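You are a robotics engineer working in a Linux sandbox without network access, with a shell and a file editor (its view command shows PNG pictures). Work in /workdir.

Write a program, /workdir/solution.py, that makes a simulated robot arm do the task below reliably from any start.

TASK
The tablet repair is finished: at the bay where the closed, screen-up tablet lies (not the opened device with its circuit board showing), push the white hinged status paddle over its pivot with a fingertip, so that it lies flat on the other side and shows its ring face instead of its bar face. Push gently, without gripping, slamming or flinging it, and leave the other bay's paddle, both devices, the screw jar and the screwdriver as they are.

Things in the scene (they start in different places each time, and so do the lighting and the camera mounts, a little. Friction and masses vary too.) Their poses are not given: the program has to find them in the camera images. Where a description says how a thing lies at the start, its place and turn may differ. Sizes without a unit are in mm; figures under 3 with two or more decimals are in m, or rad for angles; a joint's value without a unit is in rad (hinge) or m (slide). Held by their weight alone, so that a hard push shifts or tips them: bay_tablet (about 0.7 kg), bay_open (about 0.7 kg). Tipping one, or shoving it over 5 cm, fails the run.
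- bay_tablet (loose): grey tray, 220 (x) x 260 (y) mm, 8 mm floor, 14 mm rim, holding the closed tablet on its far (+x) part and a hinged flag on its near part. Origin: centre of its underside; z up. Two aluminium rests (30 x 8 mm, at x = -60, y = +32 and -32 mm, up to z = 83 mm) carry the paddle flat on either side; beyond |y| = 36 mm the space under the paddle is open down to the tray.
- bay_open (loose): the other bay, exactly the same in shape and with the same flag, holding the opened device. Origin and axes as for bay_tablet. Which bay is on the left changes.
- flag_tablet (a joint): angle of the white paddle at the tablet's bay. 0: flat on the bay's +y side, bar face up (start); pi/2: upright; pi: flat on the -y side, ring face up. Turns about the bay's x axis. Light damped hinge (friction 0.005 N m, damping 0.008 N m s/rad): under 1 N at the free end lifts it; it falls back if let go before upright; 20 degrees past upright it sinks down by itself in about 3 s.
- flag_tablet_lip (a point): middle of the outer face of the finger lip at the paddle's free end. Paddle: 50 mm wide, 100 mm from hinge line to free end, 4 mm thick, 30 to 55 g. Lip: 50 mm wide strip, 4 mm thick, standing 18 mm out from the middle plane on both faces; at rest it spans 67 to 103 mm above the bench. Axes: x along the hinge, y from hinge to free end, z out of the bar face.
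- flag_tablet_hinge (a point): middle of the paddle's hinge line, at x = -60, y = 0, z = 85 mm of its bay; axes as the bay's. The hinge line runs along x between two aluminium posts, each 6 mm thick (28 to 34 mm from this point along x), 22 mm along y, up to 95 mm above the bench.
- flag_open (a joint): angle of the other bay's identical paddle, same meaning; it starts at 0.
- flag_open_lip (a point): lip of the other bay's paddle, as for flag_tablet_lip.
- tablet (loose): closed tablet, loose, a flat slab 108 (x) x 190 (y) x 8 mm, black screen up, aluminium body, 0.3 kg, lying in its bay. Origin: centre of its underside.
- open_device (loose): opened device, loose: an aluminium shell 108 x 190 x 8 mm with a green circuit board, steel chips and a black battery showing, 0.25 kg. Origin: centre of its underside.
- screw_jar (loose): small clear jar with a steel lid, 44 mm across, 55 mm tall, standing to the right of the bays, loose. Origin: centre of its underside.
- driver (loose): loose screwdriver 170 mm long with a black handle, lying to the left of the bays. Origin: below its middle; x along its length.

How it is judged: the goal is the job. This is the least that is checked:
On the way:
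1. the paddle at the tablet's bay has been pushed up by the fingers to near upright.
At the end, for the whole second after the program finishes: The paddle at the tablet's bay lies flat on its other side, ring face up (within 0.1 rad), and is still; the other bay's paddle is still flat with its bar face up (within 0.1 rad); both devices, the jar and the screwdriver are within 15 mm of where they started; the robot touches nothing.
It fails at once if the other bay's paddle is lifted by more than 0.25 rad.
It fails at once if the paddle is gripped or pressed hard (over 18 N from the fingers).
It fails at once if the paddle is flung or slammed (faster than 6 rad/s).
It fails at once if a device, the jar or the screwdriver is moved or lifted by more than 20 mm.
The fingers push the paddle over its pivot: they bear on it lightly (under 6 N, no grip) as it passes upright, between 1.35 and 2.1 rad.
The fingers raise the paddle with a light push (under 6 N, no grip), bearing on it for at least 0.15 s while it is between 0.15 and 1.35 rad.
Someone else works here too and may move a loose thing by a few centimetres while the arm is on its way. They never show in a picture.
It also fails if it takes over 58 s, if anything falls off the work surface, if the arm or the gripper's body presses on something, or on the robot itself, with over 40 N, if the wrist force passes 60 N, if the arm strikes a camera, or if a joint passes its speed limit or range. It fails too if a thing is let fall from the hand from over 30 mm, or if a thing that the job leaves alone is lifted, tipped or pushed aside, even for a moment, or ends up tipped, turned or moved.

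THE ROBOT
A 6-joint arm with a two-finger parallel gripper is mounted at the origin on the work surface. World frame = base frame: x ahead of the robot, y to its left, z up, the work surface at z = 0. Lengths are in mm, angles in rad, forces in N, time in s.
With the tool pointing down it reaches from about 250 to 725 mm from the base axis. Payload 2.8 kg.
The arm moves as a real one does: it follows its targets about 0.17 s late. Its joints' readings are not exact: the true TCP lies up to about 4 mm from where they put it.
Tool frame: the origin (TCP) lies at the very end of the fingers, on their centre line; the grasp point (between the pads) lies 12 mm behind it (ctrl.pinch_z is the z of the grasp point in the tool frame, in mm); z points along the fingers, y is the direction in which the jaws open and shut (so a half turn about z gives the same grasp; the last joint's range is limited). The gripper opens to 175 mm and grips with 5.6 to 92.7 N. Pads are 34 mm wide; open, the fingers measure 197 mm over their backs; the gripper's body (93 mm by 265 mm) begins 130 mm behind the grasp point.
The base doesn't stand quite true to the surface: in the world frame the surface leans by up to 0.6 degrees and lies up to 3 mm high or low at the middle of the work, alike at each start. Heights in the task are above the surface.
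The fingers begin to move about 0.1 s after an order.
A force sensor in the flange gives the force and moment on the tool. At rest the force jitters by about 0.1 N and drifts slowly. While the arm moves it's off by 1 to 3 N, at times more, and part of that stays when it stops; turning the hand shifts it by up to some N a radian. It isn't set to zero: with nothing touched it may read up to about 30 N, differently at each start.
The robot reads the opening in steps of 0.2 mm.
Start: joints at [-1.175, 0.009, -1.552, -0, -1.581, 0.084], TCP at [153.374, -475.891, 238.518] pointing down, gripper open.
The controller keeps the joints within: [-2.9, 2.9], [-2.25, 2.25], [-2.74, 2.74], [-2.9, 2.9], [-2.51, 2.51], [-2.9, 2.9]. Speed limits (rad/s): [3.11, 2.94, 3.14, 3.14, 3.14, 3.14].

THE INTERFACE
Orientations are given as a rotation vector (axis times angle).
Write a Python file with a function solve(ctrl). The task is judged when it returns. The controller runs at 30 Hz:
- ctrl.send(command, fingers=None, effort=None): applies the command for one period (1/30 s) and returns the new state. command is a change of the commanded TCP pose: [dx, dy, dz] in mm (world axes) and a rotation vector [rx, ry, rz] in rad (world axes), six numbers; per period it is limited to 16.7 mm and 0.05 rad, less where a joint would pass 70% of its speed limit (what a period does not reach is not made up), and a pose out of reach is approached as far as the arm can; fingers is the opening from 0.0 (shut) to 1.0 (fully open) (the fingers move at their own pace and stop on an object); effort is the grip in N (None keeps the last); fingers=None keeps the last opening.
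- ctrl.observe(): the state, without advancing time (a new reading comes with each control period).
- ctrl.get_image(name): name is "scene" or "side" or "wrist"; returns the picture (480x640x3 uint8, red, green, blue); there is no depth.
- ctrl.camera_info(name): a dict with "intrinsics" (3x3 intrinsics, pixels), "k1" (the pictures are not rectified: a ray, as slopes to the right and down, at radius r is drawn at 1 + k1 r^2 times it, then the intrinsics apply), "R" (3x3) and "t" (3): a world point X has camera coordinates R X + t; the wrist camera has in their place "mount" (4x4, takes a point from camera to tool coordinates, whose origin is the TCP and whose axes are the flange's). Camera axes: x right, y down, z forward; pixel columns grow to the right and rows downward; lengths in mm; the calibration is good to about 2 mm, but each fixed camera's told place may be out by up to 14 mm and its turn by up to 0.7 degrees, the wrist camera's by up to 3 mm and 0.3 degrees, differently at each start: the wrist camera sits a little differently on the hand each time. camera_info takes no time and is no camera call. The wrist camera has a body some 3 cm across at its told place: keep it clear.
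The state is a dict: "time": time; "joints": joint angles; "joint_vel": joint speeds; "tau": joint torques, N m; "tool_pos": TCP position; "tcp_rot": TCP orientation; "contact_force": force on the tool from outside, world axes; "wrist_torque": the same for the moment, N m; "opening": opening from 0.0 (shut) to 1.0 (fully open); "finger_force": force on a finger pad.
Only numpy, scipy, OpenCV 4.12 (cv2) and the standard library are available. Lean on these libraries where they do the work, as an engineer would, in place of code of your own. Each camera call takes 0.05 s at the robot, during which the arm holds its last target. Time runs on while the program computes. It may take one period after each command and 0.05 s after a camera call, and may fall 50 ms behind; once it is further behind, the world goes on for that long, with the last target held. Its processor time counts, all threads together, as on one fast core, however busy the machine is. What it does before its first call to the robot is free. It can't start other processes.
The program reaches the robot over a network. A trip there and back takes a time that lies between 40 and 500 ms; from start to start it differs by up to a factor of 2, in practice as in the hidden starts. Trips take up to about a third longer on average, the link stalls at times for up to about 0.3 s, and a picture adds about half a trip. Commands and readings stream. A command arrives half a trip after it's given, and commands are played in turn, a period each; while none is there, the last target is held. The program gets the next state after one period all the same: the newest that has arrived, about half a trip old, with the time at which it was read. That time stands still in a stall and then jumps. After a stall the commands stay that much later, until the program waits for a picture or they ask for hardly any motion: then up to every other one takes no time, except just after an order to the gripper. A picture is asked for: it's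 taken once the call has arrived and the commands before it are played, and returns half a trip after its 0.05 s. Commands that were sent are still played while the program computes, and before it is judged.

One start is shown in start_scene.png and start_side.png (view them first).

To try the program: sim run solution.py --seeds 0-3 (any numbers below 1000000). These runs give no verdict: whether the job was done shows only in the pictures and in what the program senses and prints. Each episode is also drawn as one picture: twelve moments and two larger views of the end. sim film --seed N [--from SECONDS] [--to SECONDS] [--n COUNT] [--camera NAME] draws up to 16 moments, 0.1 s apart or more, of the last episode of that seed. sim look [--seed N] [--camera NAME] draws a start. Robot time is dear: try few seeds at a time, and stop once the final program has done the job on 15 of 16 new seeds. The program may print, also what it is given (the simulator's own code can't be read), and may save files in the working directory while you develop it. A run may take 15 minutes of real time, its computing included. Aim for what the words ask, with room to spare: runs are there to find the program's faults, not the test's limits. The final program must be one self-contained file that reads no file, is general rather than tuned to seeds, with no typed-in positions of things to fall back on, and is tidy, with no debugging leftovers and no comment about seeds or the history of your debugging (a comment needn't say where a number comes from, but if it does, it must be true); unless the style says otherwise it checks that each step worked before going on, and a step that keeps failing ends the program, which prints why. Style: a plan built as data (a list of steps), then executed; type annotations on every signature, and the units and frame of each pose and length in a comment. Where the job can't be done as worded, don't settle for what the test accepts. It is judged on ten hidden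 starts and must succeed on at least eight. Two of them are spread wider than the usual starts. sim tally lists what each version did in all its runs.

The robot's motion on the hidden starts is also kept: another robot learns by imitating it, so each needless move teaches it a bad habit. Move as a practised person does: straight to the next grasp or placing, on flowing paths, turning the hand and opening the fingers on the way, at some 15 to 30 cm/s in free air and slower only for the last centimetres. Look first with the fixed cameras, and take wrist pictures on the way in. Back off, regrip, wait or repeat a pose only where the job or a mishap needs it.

View /workdir/start_scene.png

View /workdir/start_side.png

```bash
cd /workdir; ls -la; sim --help; sim run --help; sim look --help; sim film --help; nproc
```

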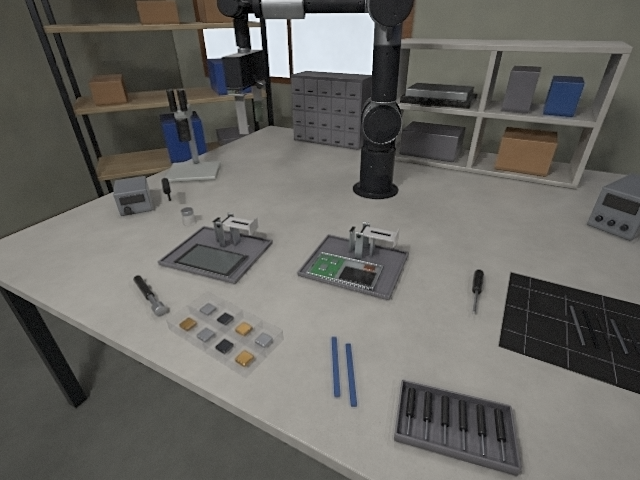

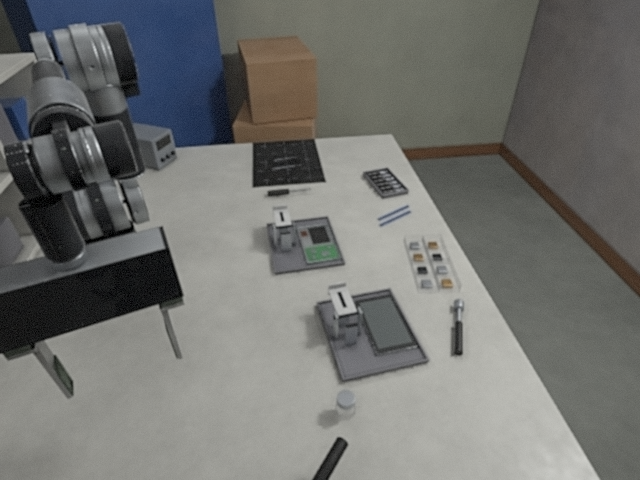

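```text
total 816
drwxr-xr-x  3 agent agent   4096 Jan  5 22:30 .
drwxr-xr-x 23 root  root    4096 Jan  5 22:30 ..
drwxr-xr-x  2 agent agent   4096 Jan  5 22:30 pics
-rw-r--r--  1 agent agent 407097 Jan  1  1970 start_scene.png
-rw-r--r--  1 agent agent 409705 Jan  1  1970 start_side.png
usage: sim [-h] {run,look,film,tally} ...

positional arguments:
  {run,look,film,tally}

options:
  -h, --help            show this help message and exit
usage: sim run [-h] [--seeds SEEDS] [--film] program

positional arguments:
  program

options:
  -h, --help     show this help message and exit
  --seeds SEEDS
  --film
usage: sim look [-h] [--seed SEED] [--camera CAMERA]

options:
  -h, --help       show this help message and exit
  --seed SEED
  --camera CAMERA
usage: sim film [-h] [--seed SEED] [--from START] [--to STOP] [--n N]
                [--camera CAMERA]

options:
  -h, --help       show this help message and exit
  --seed SEED
  --from START
  --to STOP
  --n N
  --camera CAMERA
4
```

```bash
cd /workdir; mkdir -p data; cat > grab.py <<'E'
import pickle,time,numpy as np
def solve(ctrl):
    d={}
    s=ctrl.observe(); print(s, ctrl.pinch_z, [a for a in dir(ctrl) if not a.startswith('_')])
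    for n in ("scene","side","wrist"):
        d[n]=ctrl.get_image(n); d[n+"_info"]=ctrl.camera_info(n); print(n,ctrl.observe()['time'])
    d['state']=s
    print({k:v for k,v in d.items() if 'info' in k})
    pickle.dump(d,open(f"data/g_{time.time_ns()}.pkl","wb"))
E
sim run grab.py --seeds 0; ls data pics; sim look --seed 1; sim tally
```

```text
seed 0: ran (2.49 s)
  peaks (forces smoothed over 0.04 s; joint_speed as a share of its limit): {'wrist_N': 0.03, 'joint_speed': 0.0}
  printed:
    {'time': 0.0, 'joints': array([-1.17540856e+00,  8.92734684e-03, -1.55298522e+00,  1.13664859e-04,
           -1.58088725e+00,  8.35805721e-02]), 'joint_vel': array([ 0.00064965, -0.00040582, -0.00113088, -0.00047992, -0.00133401,
            0.00012235]), 'tau': array([ 8.62899733e-02, -3.43805796e+01,  2.55700328e+01, -1.22198535e+00,
           -9.94686619e-02,  9.73774416e-03]), 'tool_pos': array([ 153.28502607, -475.56738934,  237.91054209]), 'tcp_rot': array([-2.53884400e+00,  1.84914179e+00,  1.52755479e-03]), 'contact_force': array([  3.69356673,   6.85445293, -11.46560618]), 'wrist_torque': array([ 0.22661996, -0.01806804,  0.06369403]), 'finger_force': 0.0, 'opening': 1.0003429747341945} -11.5 ['IKError', 'camera_info', 'get_image', 'observe', 'pinch_z', 'send']
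    scene 0.2667
    side 0.7
    wrist 1.0667
    {'scene_info': {'intrinsics': array([[367.06408605,   0.        , 317.28253578],
           [  0.        , 367.06408605, 239.83577809],
           [  0.        ,   0.        ,   1.        ]]), 'k1': 0.013731691926451727, 'R': array([[-0.52120415,  0.85342248,  0.00403802],
           [ 0.48154761,  0.29799164, -0.82420439],
           [-0.70459785, -0.42763425, -0.56627804]]), 't': array([ 265.2283272 , -216.53835829, 1493.42703327])}, 'side_info': {'intrinsics': array([[428.64664913,   0.        , 320.92071918],
           [  0.        , 428.64664913, 243.1811825 ],
           [  0.        ,   0.        ,   1.        ]]), 'k1': -0.01905971287291594, 'R': array([[ 0.99397668, -0.10943182,  0.00591978],
           [-0.06341366, -0.61836523, -0.78332825],
           [ 0.08938162,  0.77823462, -0.62158009]]), 't': array([-572.15850537,  109.92920896, 1261.12969428])}, 'wrist_info': {'intrinsics': array([[453.84710662,   0.        , 323.78027491],
           [  0.        , 453.84710662, 238.20677422],
           [  0.        ,   0.        ,   1.        ]]), 'k1': -0.11671174228021311, 'mount': array([[-1.39998176e-03, -9.72928688e-01, -2.31101295e-01,
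             8.36417459e+01],
           [ 9.99998986e-01, -1.42270794e-03, -6.83118959e-05,
             1.96831074e+01],
           [-2.62327046e-04, -2.31101157e-01,  9.72929693e-01,
            -2.42033514e+02],
           [ 0.00000000e+00,  0.00000000e+00,  0.00000000e+00,
             1.00000000e+00]])}}
1 run
data:
g_1799188276480047313.pkl

pics:
picture: /workdir/pics/look_1.png
version 1, grab.py: 1 runs, on seeds 0; peak wrist force 0 N, highest fall 0 mm, largest shift of a thing to be left alone 0 mm
The program as it stands hasn't run.
```

View /workdir/pics/look_1.png

```bash
cd /workdir; sed -i '/print({k/d; s/; print(s, .*//' grab.py; sim run grab.py --seeds 1-11 | grep -v peaks | tr '\n' ' '; cat > mont.py <<'E'
import pickle,glob,cv2,numpy as np
D=[pickle.load(open(f,'rb')) for f in sorted(glob.glob('data/g_*'))]
for n,(x,y,w,h) in dict(scene=(110,150,360,200),side=(200,160,300,280)).items():
    t=[cv2.resize(d[n][y:y+h,x:x+w,::-1],None,fx=1.7,fy=1.7,interpolation=cv2.INTER_CUBIC) for d in D]
    k=3 if n=='scene' else 4
    cv2.imwrite(f'pics/m_{n}.png',np.vstack([np.hstack(t[i:i+k]) for i in range(0,12,k)]))
cv2.imwrite('pics/w.png',D[0]['wrist'][...,::-1])
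for d in D:
    print([(-d[n+'_info']['R'].T@d[n+'_info']['t']).round() for n in('scene','side')], d['state']['joints'].round(2), d['wrist_info']['mount'][:3,3].round())
E
python3 mont.py
```

View /workdir/pics/m_scene.png

View /workdir/pics/m_side.png

View /workdir/pics/w.png

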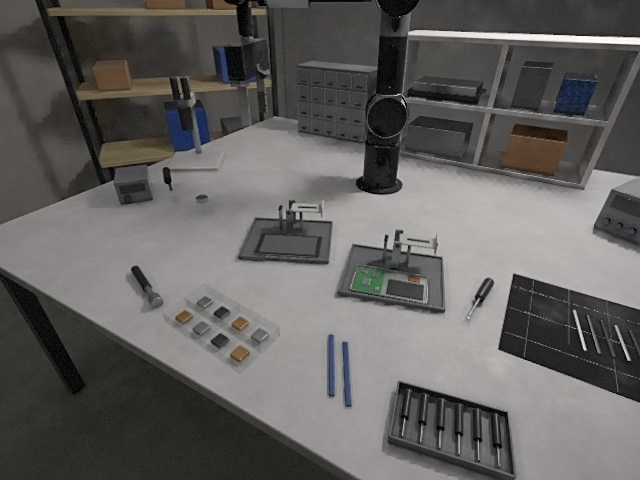

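```text
seed 1: ran (2.38 s)   printed:     scene 0.2417     side 0.6167     wrist 0.9833 seed 2: ran (2.58 s)   printed:     scene 0.3     side 0.7167     wrist 1.1667 seed 3: ran (2.29 s)   printed:     scene 0.225     side 0.55     wrist 0.9083 seed 4: ran (2.77 s)   printed:     scene 0.375     side 0.8583     wrist 1.275 seed 5: ran (2.59 s)   printed:     scene 0.45     side 0.8167     wrist 1.175 seed 6: ran (2.18 s)   printed:     scene 0.175     side 0.5167     wrist 0.8 seed 7: ran (2.33 s)   printed:     scene 0.2333     side 0.6083     wrist 0.9083 seed 8: ran (2.49 s)   printed:     scene 0.3083     side 0.6917     wrist 1.0917 seed 9: ran (2.58 s)   printed:     scene 0.3     side 0.725     wrist 1.1333 seed 10: ran (2.23 s)   printed:     scene 0.2333     side 0.5417     wrist 0.85 seed 11: ran (2.18 s)   printed:     scene 0.2333     side 0.5083     wrist 0.7917 11 run [array([1295.,  477.,  666.]), array([ 463., -976.,  873.])] [-1.18  0.01 -1.55  0.   -1.58  0.08] [  84.   20. -242.]
[array([1301.,  457.,  620.]), array([ 463., -962.,  889.])] [-1.18  0.01 -1.55  0.   -1.58  0.08] [  84.   20. -242.]
[array([1313.,  476.,  646.]), array([ 442., -945.,  877.])] [-1.18  0.01 -1.55  0.   -1.58  0.08] [  84.   20. -242.]
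[array([1312.,  489.,  644.]), array([ 461., -953.,  912.])] [-1.18  0.01 -1.55  0.   -1.58  0.08] [  84.   20. -242.]
[array([1310.,  498.,  652.]), array([ 478., -992.,  904.])] [-1.18  0.01 -1.55  0.   -1.58  0.08] [  84.   20. -242.]
[array([1305.,  470.,  649.]), array([ 441., -966.,  898.])] [-1.18  0.01 -1.55  0.   -1.58  0.08] [  84.   20. -242.]
[array([1298.,  478.,  658.]), array([ 460., -968.,  893.])] [-1.18  0.01 -1.55  0.   -1.58  0.08] [  84.   20. -242.]
[array([1287.,  466.,  622.]), array([ 442., -976.,  899.])] [-1.18  0.01 -1.55  0.   -1.58  0.08] [  84.   20. -242.]
[array([1333.,  480.,  622.]), array([ 475., -978.,  918.])] [-1.18  0.01 -1.55  0.   -1.58  0.08] [  84.   20. -242.]
[array([1298.,  488.,  635.]), array([ 475., -957.,  893.])] [-1.18  0.01 -1.55  0.   -1.58  0.08] [  84.   20. -242.]
[array([1298.,  489.,  648.]), array([ 479., -950.,  918.])] [-1.18  0.01 -1.55  0.   -1.58  0.08] [  84.   20. -242.]
[array([1288.,  495.,  645.]), array([ 472., -978.,  925.])] [-1.18  0.01 -1.55  0.   -1.58  0.08] [  84.   20. -242.]
```

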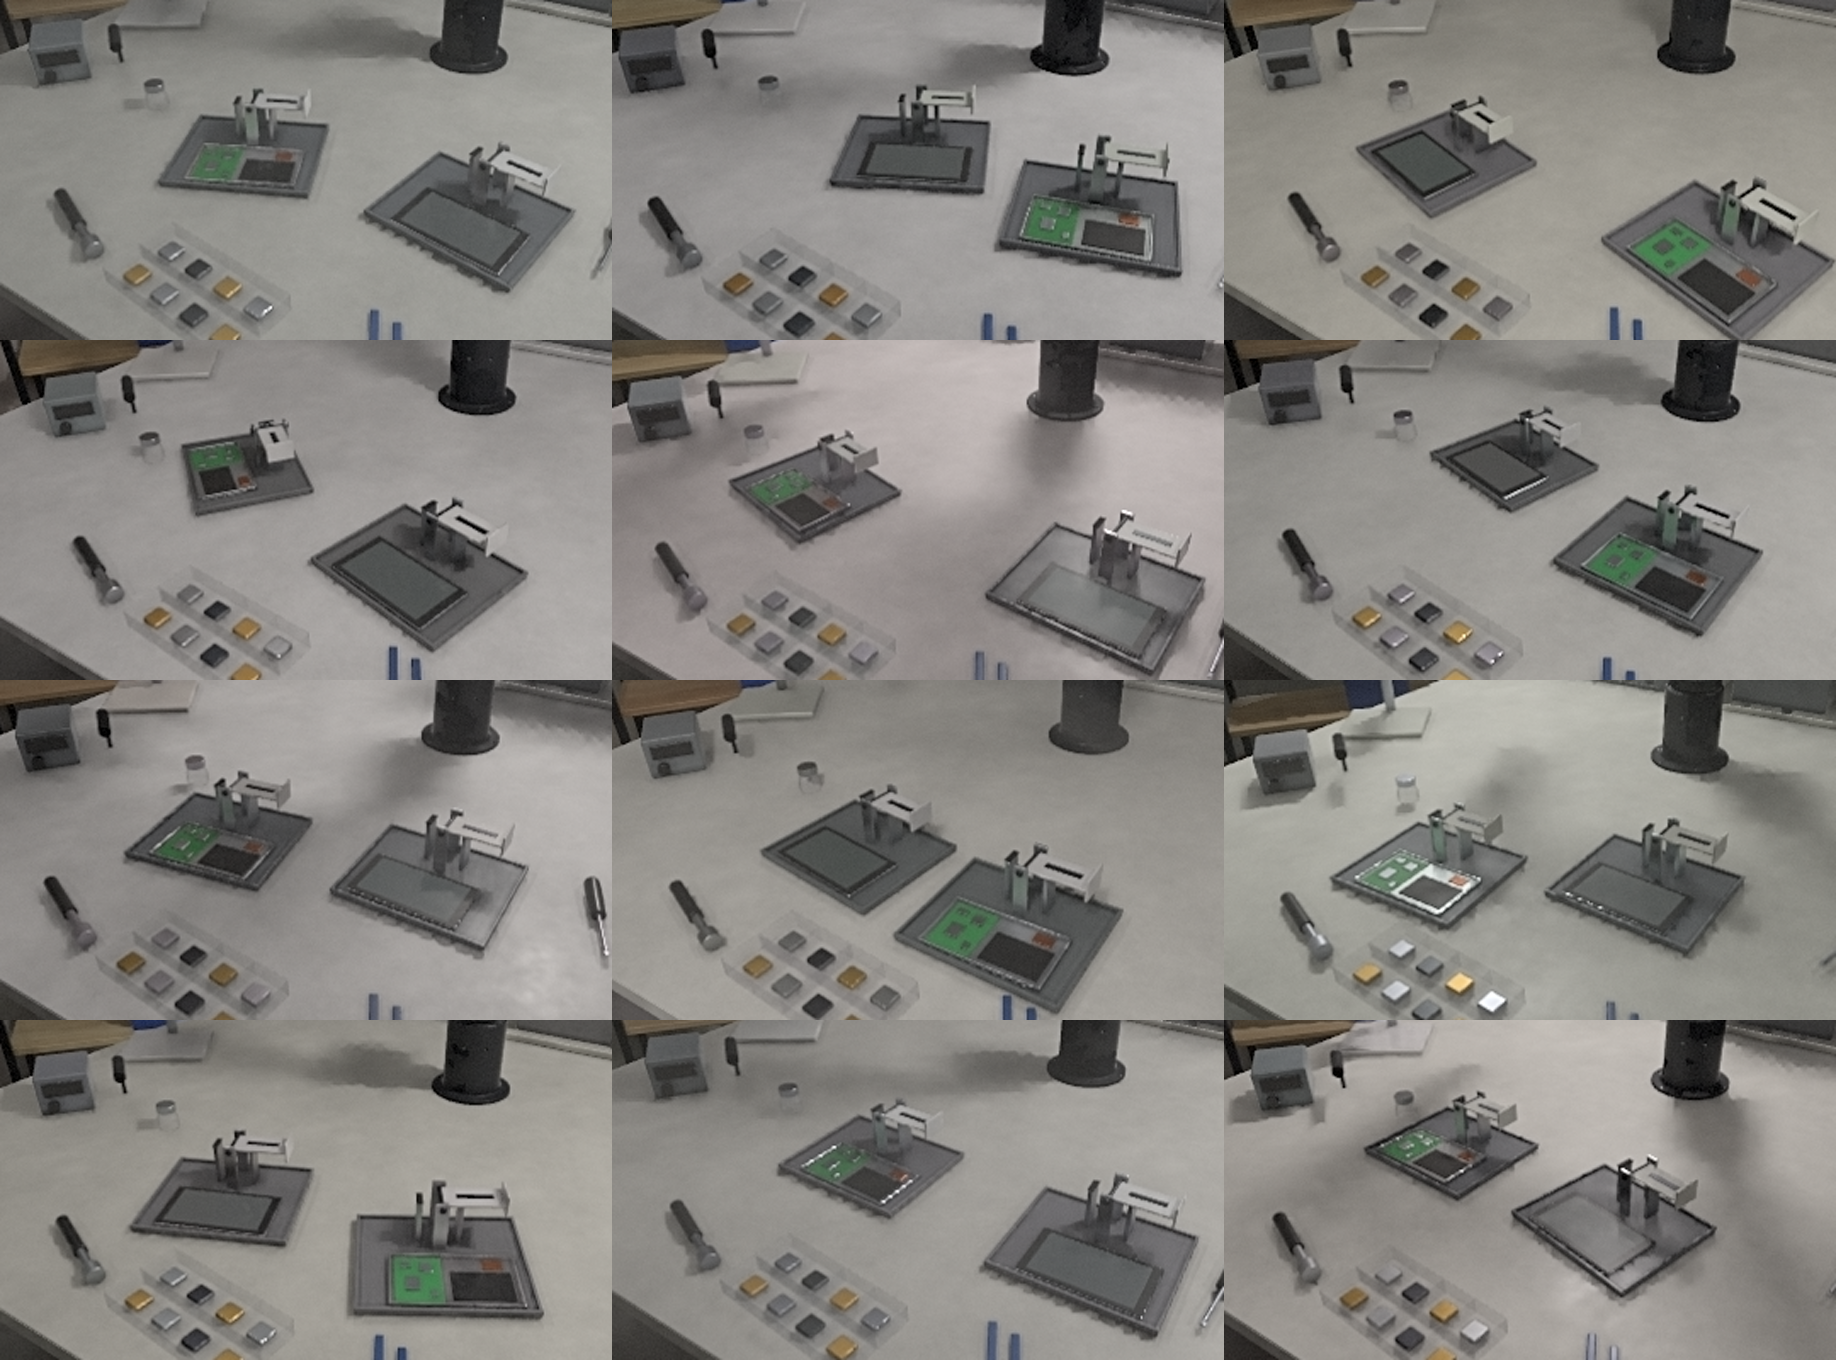

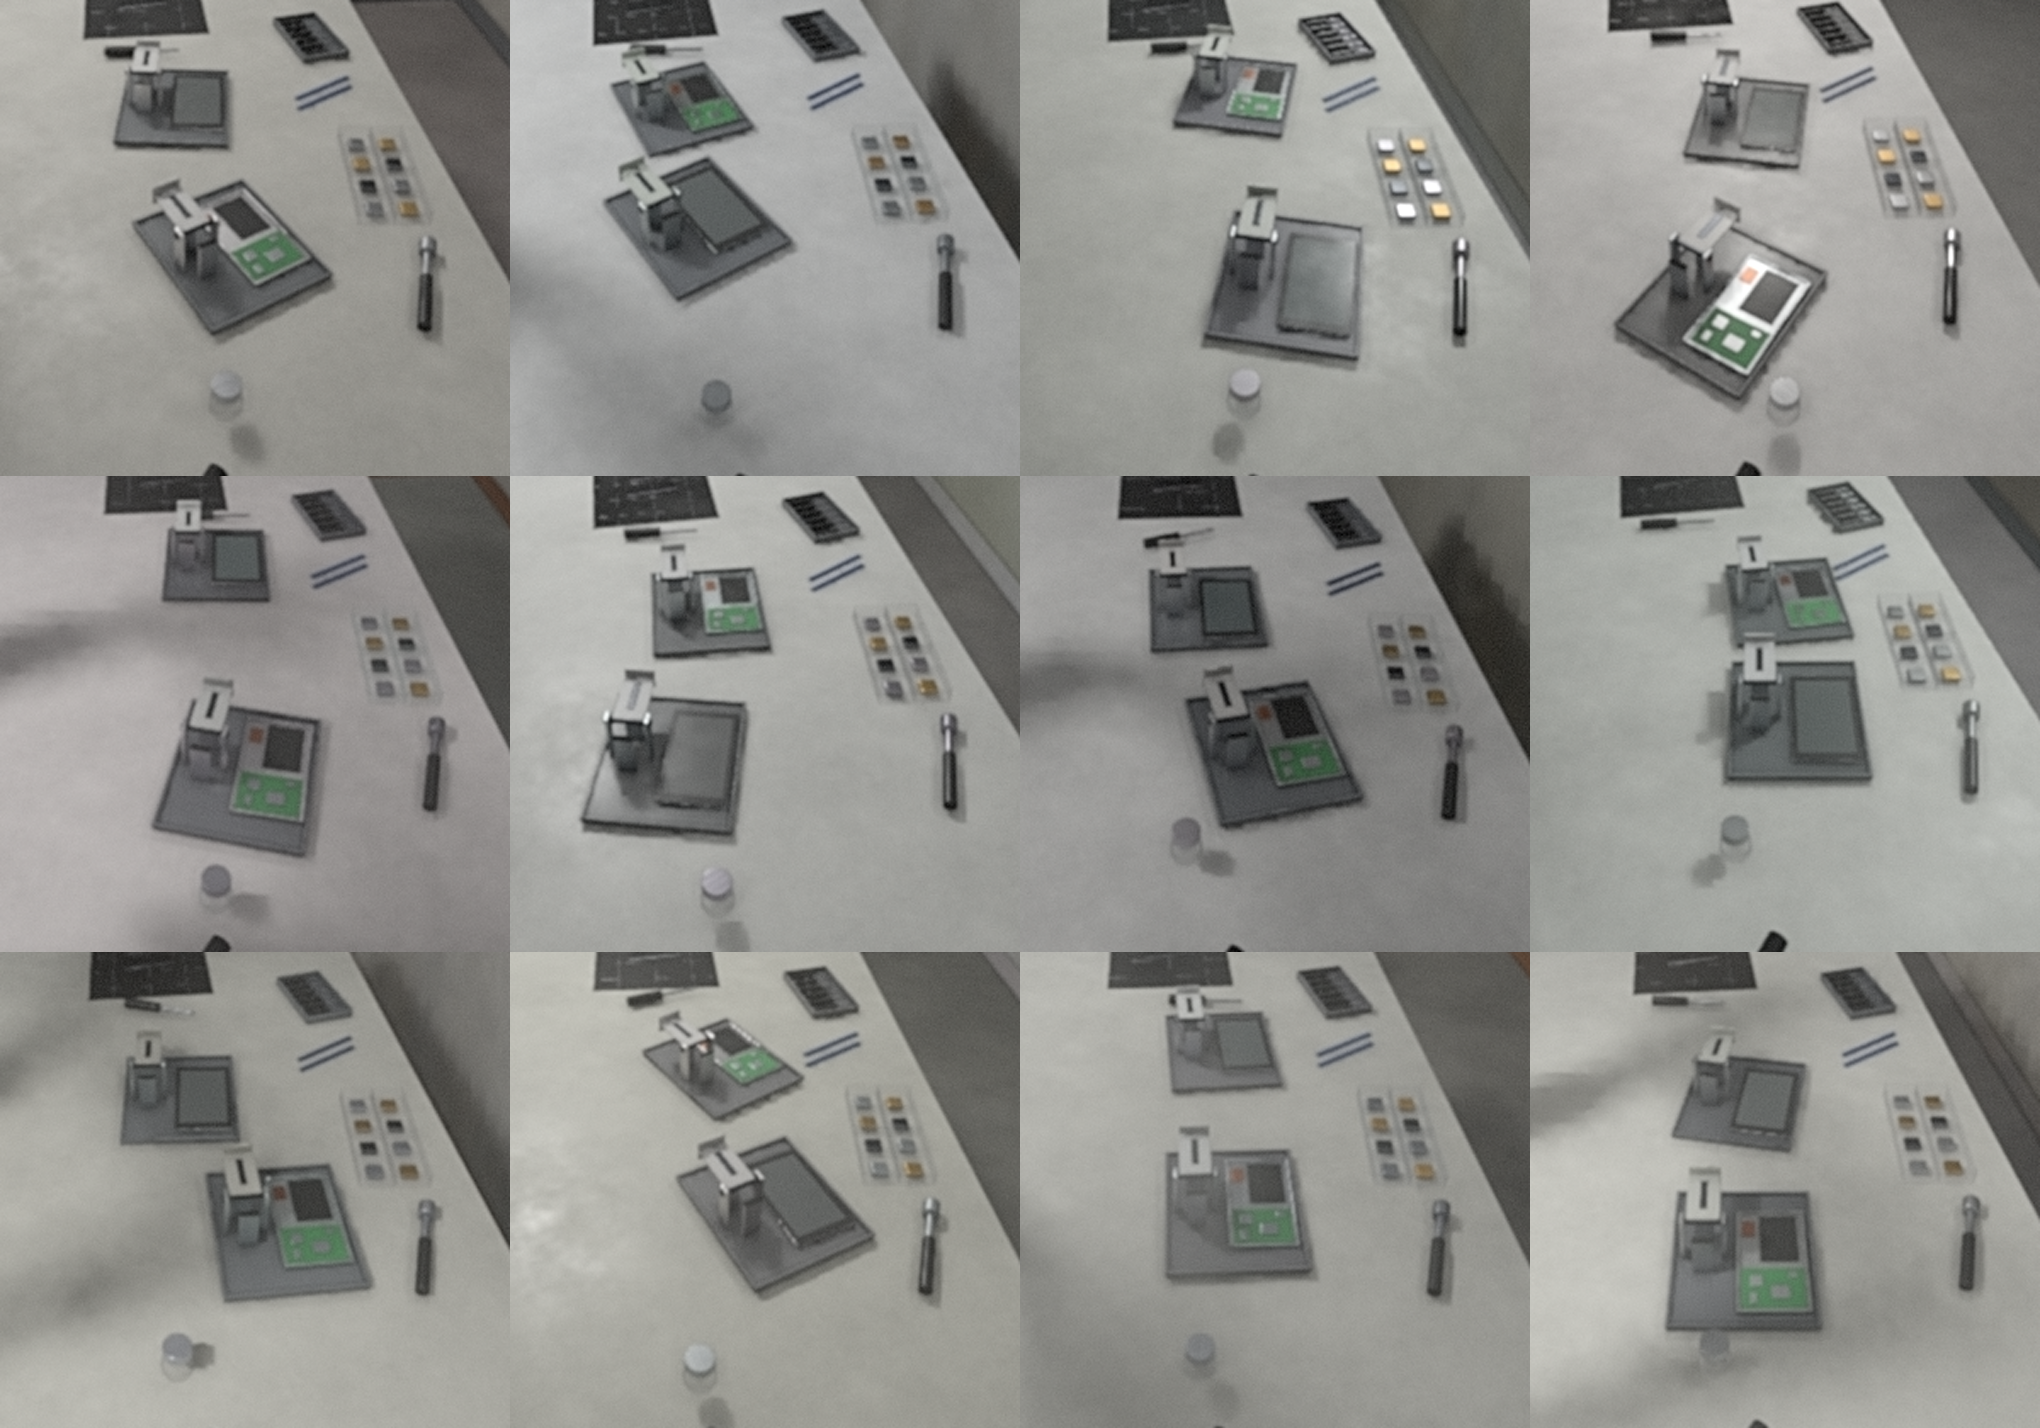

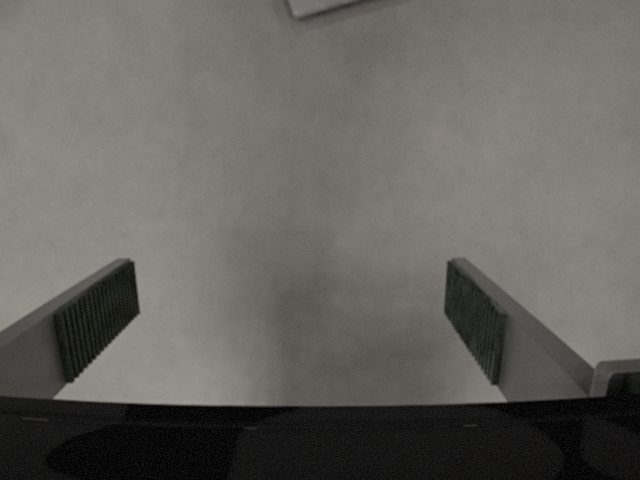

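```bash
cd /workdir; cat > coarse.py <<'E'
import pickle,glob,cv2,numpy as np,time
from scipy import ndimage
def proj(c,P):
    q=P@c['R'].T+c['t']; s=q[...,:2]/q[...,2:]; s=s*(1+c['k1']*(s**2).sum(-1,keepdims=True))
    K=c['intrinsics']; return s*K[0,0]+K[:2,2]
C=4.
xs=np.arange(100,950,C); ys=np.arange(-650,650,C)
G=np.stack([*np.meshgrid(xs,ys,indexing='ij'),np.full((len(xs),len(ys)),7.)],-1)
yaws=np.radians(np.arange(-60,61,3))
def scores(im,c):
    uv=proj(c,G).astype('f4'); top=cv2.remap(im,uv,None,cv2.INTER_LINEAR,borderMode=cv2.BORDER_REPLICATE)
    g=np.log(top.mean(-1,dtype='f4')+10)
    gx=ndimage.gaussian_filter(g,1.3,order=(1,0)); gy=ndimage.gaussian_filter(g,1.3,order=(0,1))
    m=np.hypot(gx,gy)+0.03; gx/=m; gy/=m
    S=[]
    for a in yaws:
        R=np.array([[np.cos(a),-np.sin(a)],[np.sin(a),np.cos(a)]])
        k=np.zeros((91,91,2),'f4')
        for n in np.array([[1,0],[0,1],[-1,0],[0,-1]]):
            p=(n+np.linspace(-1,1,60)[:,None]*n[::-1])*[113,133]
            ij=np.round(p@R.T/C).astype(int)+45
            np.add.at(k,tuple(ij.T),R@n/240)
        S.append(cv2.filter2D(gx,-1,k[...,0],borderType=0)+cv2.filter2D(gy,-1,k[...,1],borderType=0))
    return np.array(S),top
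if __name__=='__main__':
  T=[]
  for f in sorted(glob.glob('data/g_*')):
    d=pickle.load(open(f,'rb'))
    for n in('scene','side'):
        t=time.process_time();S,top=scores(d[n],d[n+'_info']);t=time.process_time()-t;o=[]
        for k in range(3):
            a,i,j=np.unravel_index(S.argmax(),S.shape); o.append((int(xs[i]),int(ys[j]),round(np.degrees(yaws[a])),round(float(S.max()),2)))
            S[:,np.hypot(G[...,0]-xs[i],G[...,1]-ys[j])<200]=0
        print(n,sorted(o[:2],key=lambda r:r[1]),o[2],round(t,2)); T.append(top)
  cv2.imwrite('pics/t.png',np.vstack([np.hstack(T[i:i+6]) for i in range(0,24,6)])[...,::-1])
E
python3 coarse.py
```

View /workdir/pics/t.png

```text
scene [(576, -186, 24, 0.61), (504, 230, -9, 0.57)] (456, 566, 0, 0.33) 0.43
side [(596, -174, 24, 0.72), (536, 230, -6, 0.78)] (524, 646, 0, 0.35) 0.45
scene [(540, -82, 24, 0.79), (548, 254, 15, 0.8)] (560, 586, -3, 0.35) 0.41
side [(528, -98, 24, 0.75), (536, 230, 15, 0.73)] (472, 630, 0, 0.41) 0.41
scene [(644, -230, -18, 0.61), (632, 286, -18, 0.79)] (552, 594, 3, 0.37) 0.41
side [(644, -234, -15, 0.68), (628, 258, -18, 0.75)] (480, 622, 0, 0.43) 0.41
scene [(540, -250, -42, 0.68), (640, 174, -15, 0.82)] (544, 606, 0, 0.36) 0.41
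side [(548, -266, -39, 0.59), (640, 154, -15, 0.65)] (948, 490, 12, 0.29) 0.42
scene [(568, -306, -15, 0.58), (584, 294, -6, 0.49)] (916, 458, 9, 0.29) 0.41
side [(588, -270, -15, 0.73), (592, 294, -6, 0.77)] (520, 646, 0, 0.28) 0.4
scene [(452, -234, -15, 0.62), (572, 162, -3, 0.68)] (476, 586, -3, 0.36) 0.4
side [(456, -194, -12, 0.64), (568, 182, -3, 0.71)] (932, 490, 9, 0.28) 0.38
scene [(624, -214, 9, 0.76), (544, 170, 0, 0.69)] (936, 462, 12, 0.28) 0.33
side [(628, -190, 9, 0.76), (548, 182, 3, 0.77)] (480, 646, 0, 0.28) 0.32
scene [(616, -166, -9, 0.75), (660, 150, -3, 0.74)] (468, 602, 0, 0.34) 0.31
side [(628, -158, -9, 0.74), (664, 158, 0, 0.67)] (816, 514, 9, 0.28) 0.32
scene [(684, -238, 0, 0.47), (556, 138, -6, 0.72)] (576, 338, -6, 0.27) 0.37
side [(676, -226, 0, 0.72), (540, 118, -3, 0.68)] (532, 626, 0, 0.4) 0.5
scene [(660, -170, 24, 0.77), (620, 214, 30, 0.78)] (816, 346, -60, 0.32) 0.36
side [(652, -166, 24, 0.7), (604, 218, 33, 0.61)] (816, 458, 12, 0.28) 0.38
scene [(584, -162, -3, 0.68), (600, 278, 0, 0.71)] (544, 586, -3, 0.28) 0.45
side [(580, -150, -3, 0.58), (592, 294, 3, 0.7)] (932, 502, 9, 0.27) 0.44
scene [(528, -290, -6, 0.48), (568, 98, -15, 0.67)] (472, 646, 0, 0.4) 0.49
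side [(544, -262, -3, 0.7), (572, 122, -12, 0.66)] (936, 490, 9, 0.28) 0.48
```

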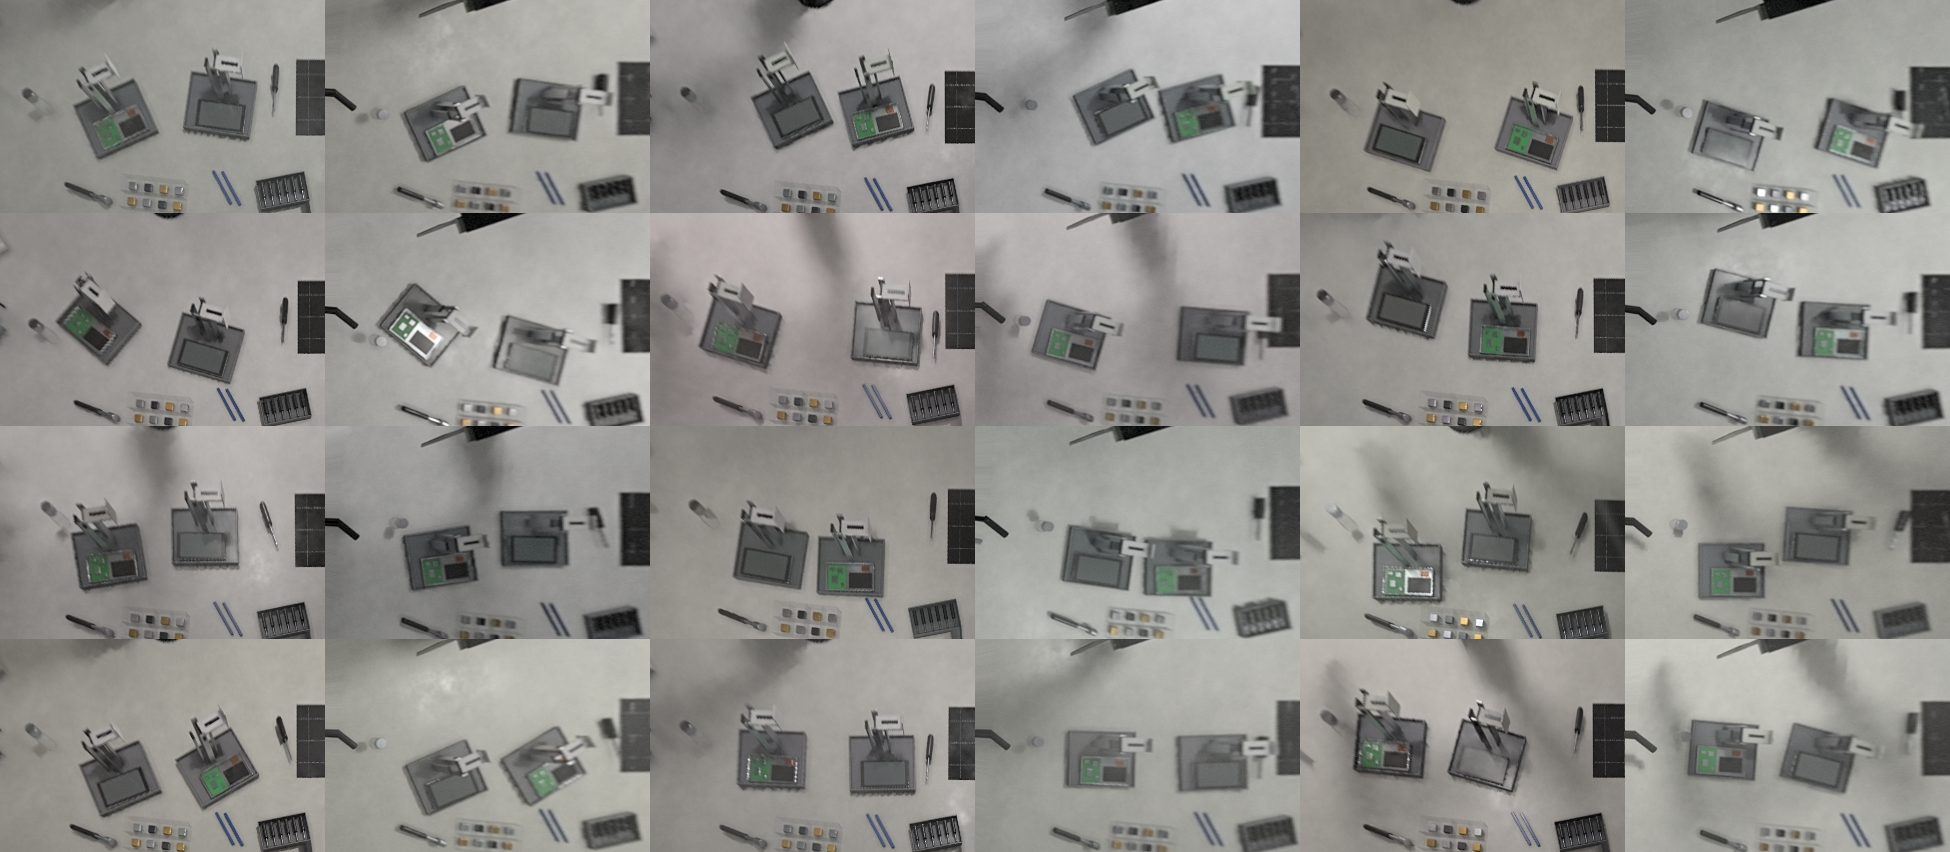

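```bash
cd /workdir; cat > probe.py <<'E'
import pickle,numpy as np
from scipy.spatial.transform import Rotation as Ro
def solve(ctrl):
    s=ctrl.observe(); p=s['tool_pos'].copy(); R=Ro.from_rotvec(s['tcp_rot']); log=[]; pics=[]
    B=Ro.from_euler('z',-7.5,degrees=True); o=np.array([520,230,0.])
    def go(q,al,T):
        nonlocal p,R
        a=np.radians(al); z=np.array([0,-np.sin(a),-np.cos(a)]); x=np.array([0,-np.cos(a),np.sin(a)])
        R1=B*Ro.from_matrix(np.c_[x,np.cross(z,x),z]); p1=o+B.apply(q)
        u=np.linspace(0,1,int(T*30)); u=u*u*(3-2*u); w=(R1*R.inv()).as_rotvec()
        for d in np.diff(u): log.append(ctrl.send(np.r_[(p1-p)*d,w*d],fingers=0.,effort=10))
        for i in range(15): log.append(ctrl.send(np.zeros(6)))
        p,R=p1,R1
        d={}
        for n in('wrist','scene','side'): d[n]=ctrl.get_image(n); d[n+'_info']=ctrl.camera_info(n)
        d['state']=s=ctrl.observe(); pics.append(d); print(p,s['tool_pos'],(R*Ro.from_rotvec(s['tcp_rot']).inv()).as_rotvec(),s['joints'],s['opening'],s['finger_force'],s['contact_force'])
    go([-60,160,150],40,4)
    go([-60,165,70],45,1.5)
    pickle.dump((log,pics),open('data/probe.pkl','wb'))
E
sim run probe.py --seeds 0; python3 -c "
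import pickle,cv2,numpy as np
l,P=pickle.load(open('data/probe.pkl','rb'))
cv2.imwrite('pics/p.png',np.vstack([np.hstack([cv2.resize(d['wrist'],None,fx=1.5,fy=1.5),cv2.resize(d['scene'][100:340,330:650],None,fx=3,fy=3,interpolation=2)]) for d in P])[...,::-1])
for s in l[::6]: print(round(s['time'],2),s['tool_pos'].round(1),s['contact_force'].round(1),s['joints'].round(2),round(s['opening'],2))
"
```

View /workdir/pics/p.png

```text
seed 0: ran (10.05 s)
  peaks (forces smoothed over 0.04 s; joint_speed as a share of its limit): {'wrist_N': 1.93, 'joint_speed': 0.57}
  printed:
    [481.39749907 396.46274935 150.        ] [479.40089022 393.78021313 150.07575826] [-0.00065874  0.00137715 -0.00201487] [ 0.9500534   1.36563531 -0.04159026 -0.42936732 -2.32244863  2.44956979] 0.002286498227963873 0.0 [  5.62069557   4.45059534 -14.4780478 ]
    [482.05013003 401.41997366  70.        ] [474.58870848 390.85200112  68.759616  ] [-0.00578402  0.00570021 -0.00516432] [ 0.96807526  1.48906668 -0.04330661 -0.4424949  -2.27757088  2.49371621] 0.002286498227963873 0.0 [  5.93304146   4.1048353  -14.6507508 ]
seed 0 drawn, picture: /workdir/pics/film_13_0.png
1 run
0.0 [ 153.3 -475.6  237.9] [  3.7   6.9 -11.5] [-1.18  0.01 -1.55  0.   -1.58  0.08] 1.0
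0.12 [ 153.3 -475.6  237.9] [  3.8   6.8 -11.4] [-1.18  0.01 -1.55  0.   -1.58  0.08] 1.0
0.27 [ 153.3 -475.6  238.1] [  3.9   6.5 -11.9] [-1.18  0.01 -1.55  0.   -1.58  0.08] 0.98
0.53 [ 156.8 -465.6  237.3] [  3.3   6.4 -13. ] [-1.16 -0.02 -1.59 -0.   -1.57  0.11] 0.63
0.72 [ 163.8 -447.8  235.7] [  2.5   5.4 -11.9] [-1.13 -0.08 -1.65 -0.01 -1.56  0.15] 0.35
0.93 [ 175.5 -416.7  232.8] [  3.5   5.9 -13.2] [-1.06 -0.18 -1.74 -0.02 -1.54  0.23] 0.05
1.11 [ 188.3 -382.7  229.6] [  3.8   6.6 -12.2] [-0.98 -0.28 -1.84 -0.04 -1.52  0.33] 0.0
1.3 [ 204.7 -338.9  225.3] [  1.7   6.1 -12.4] [-0.85 -0.41 -1.95 -0.07 -1.52  0.48] 0.0
1.5 [ 226.2 -287.9  220.4] [  4.5   7.7 -12.3] [-0.66 -0.54 -2.06 -0.12 -1.52  0.69] 0.0
1.73 [ 251.3 -222.3  213.8] [  5.2   8.  -13.3] [-0.37 -0.65 -2.15 -0.19 -1.55  1.01] 0.0
1.93 [ 274.3 -162.1  207.8] [  6.4   6.6 -12.6] [-0.08 -0.68 -2.19 -0.25 -1.59  1.33] 0.0
2.09 [ 293.8 -108.3  201.7] [  4.3   6.3 -13.6] [ 0.17 -0.63 -2.19 -0.29 -1.62  1.6 ] 0.0
2.31 [319.8 -37.3 194.5] [  4.4   7.4 -11.3] [ 0.42 -0.48 -2.13 -0.32 -1.64  1.9 ] 0.0
2.48 [340.8  19.9 189.2] [  3.9   5.3 -14. ] [ 0.57 -0.31 -2.03 -0.32 -1.64  2.09] 0.0
2.72 [368.5  94.8 182.2] [  5.6   8.1 -15.7] [ 0.71 -0.07 -1.86 -0.33 -1.67  2.27] 0.0
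2.92 [392.4 158.8 176. ] [  7.    5.1 -14.3] [ 0.79  0.15 -1.67 -0.33 -1.71  2.38] 0.0
3.12 [413.9 216.1 170.4] [  5.3   5.6 -14.6] [ 0.85  0.35 -1.46 -0.33 -1.78  2.46] 0.0
3.32 [432.6 265.9 165.5] [  6.7   2.8 -14.4] [ 0.88  0.53 -1.25 -0.33 -1.85  2.5 ] 0.0
3.52 [449.8 311.2 161.1] [  6.3   5.9 -15.6] [ 0.91  0.72 -1.01 -0.34 -1.94  2.53] 0.0
3.69 [462.3 344.2 157.9] [  5.3   4.1 -14.3] [ 0.93  0.88 -0.79 -0.35 -2.03  2.53] 0.0
3.92 [474.6 376.1 155. ] [  6.    5.2 -15.8] [ 0.94  1.08 -0.49 -0.37 -2.15  2.52] 0.0
4.12 [481.6 393.  153.5] [  6.7   4.6 -12.7] [ 0.95  1.28 -0.17 -0.41 -2.27  2.47] 0.0
4.3 [480.5 394.5 147.7] [  6.    4.5 -15.3] [ 0.95  1.36 -0.06 -0.43 -2.31  2.45] 0.0
5.65 [479.4 393.8 150.1] [  5.3   4.6 -14.5] [ 0.95  1.37 -0.04 -0.43 -2.32  2.45] 0.0
5.86 [479.4 393.8 150. ] [  5.5   4.6 -14.5] [ 0.95  1.37 -0.04 -0.43 -2.32  2.45] 0.0
6.06 [479.2 393.3 147.9] [  5.8   4.8 -14.1] [ 0.95  1.37 -0.04 -0.43 -2.32  2.45] 0.0
6.23 [479.3 392.3 140.6] [  4.9   3.9 -14. ] [ 0.95  1.38 -0.04 -0.43 -2.32  2.45] 0.0
6.45 [479.3 392.5 125.8] [  5.5   4.8 -14.5] [ 0.95  1.4  -0.04 -0.43 -2.31  2.46] 0.0
6.66 [477.9 393.  108.8] [  6.9   4.7 -14.4] [ 0.96  1.43 -0.04 -0.44 -2.3   2.47] 0.0
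6.85 [476.6 392.5  93.3] [  6.5   4.2 -13.9] [ 0.96  1.45 -0.04 -0.44 -2.29  2.48] 0.0
7.06 [475.5 391.6  79.2] [  5.2   4.2 -14.3] [ 0.97  1.47 -0.04 -0.44 -2.28  2.49] 0.0
7.25 [474.7 391.1  71.1] [  5.5   4.6 -15.7] [ 0.97  1.49 -0.04 -0.44 -2.28  2.49] 0.0
7.45 [474.6 390.9  69.1] [  5.8   4.1 -14.6] [ 0.97  1.49 -0.04 -0.44 -2.28  2.49] 0.0
```

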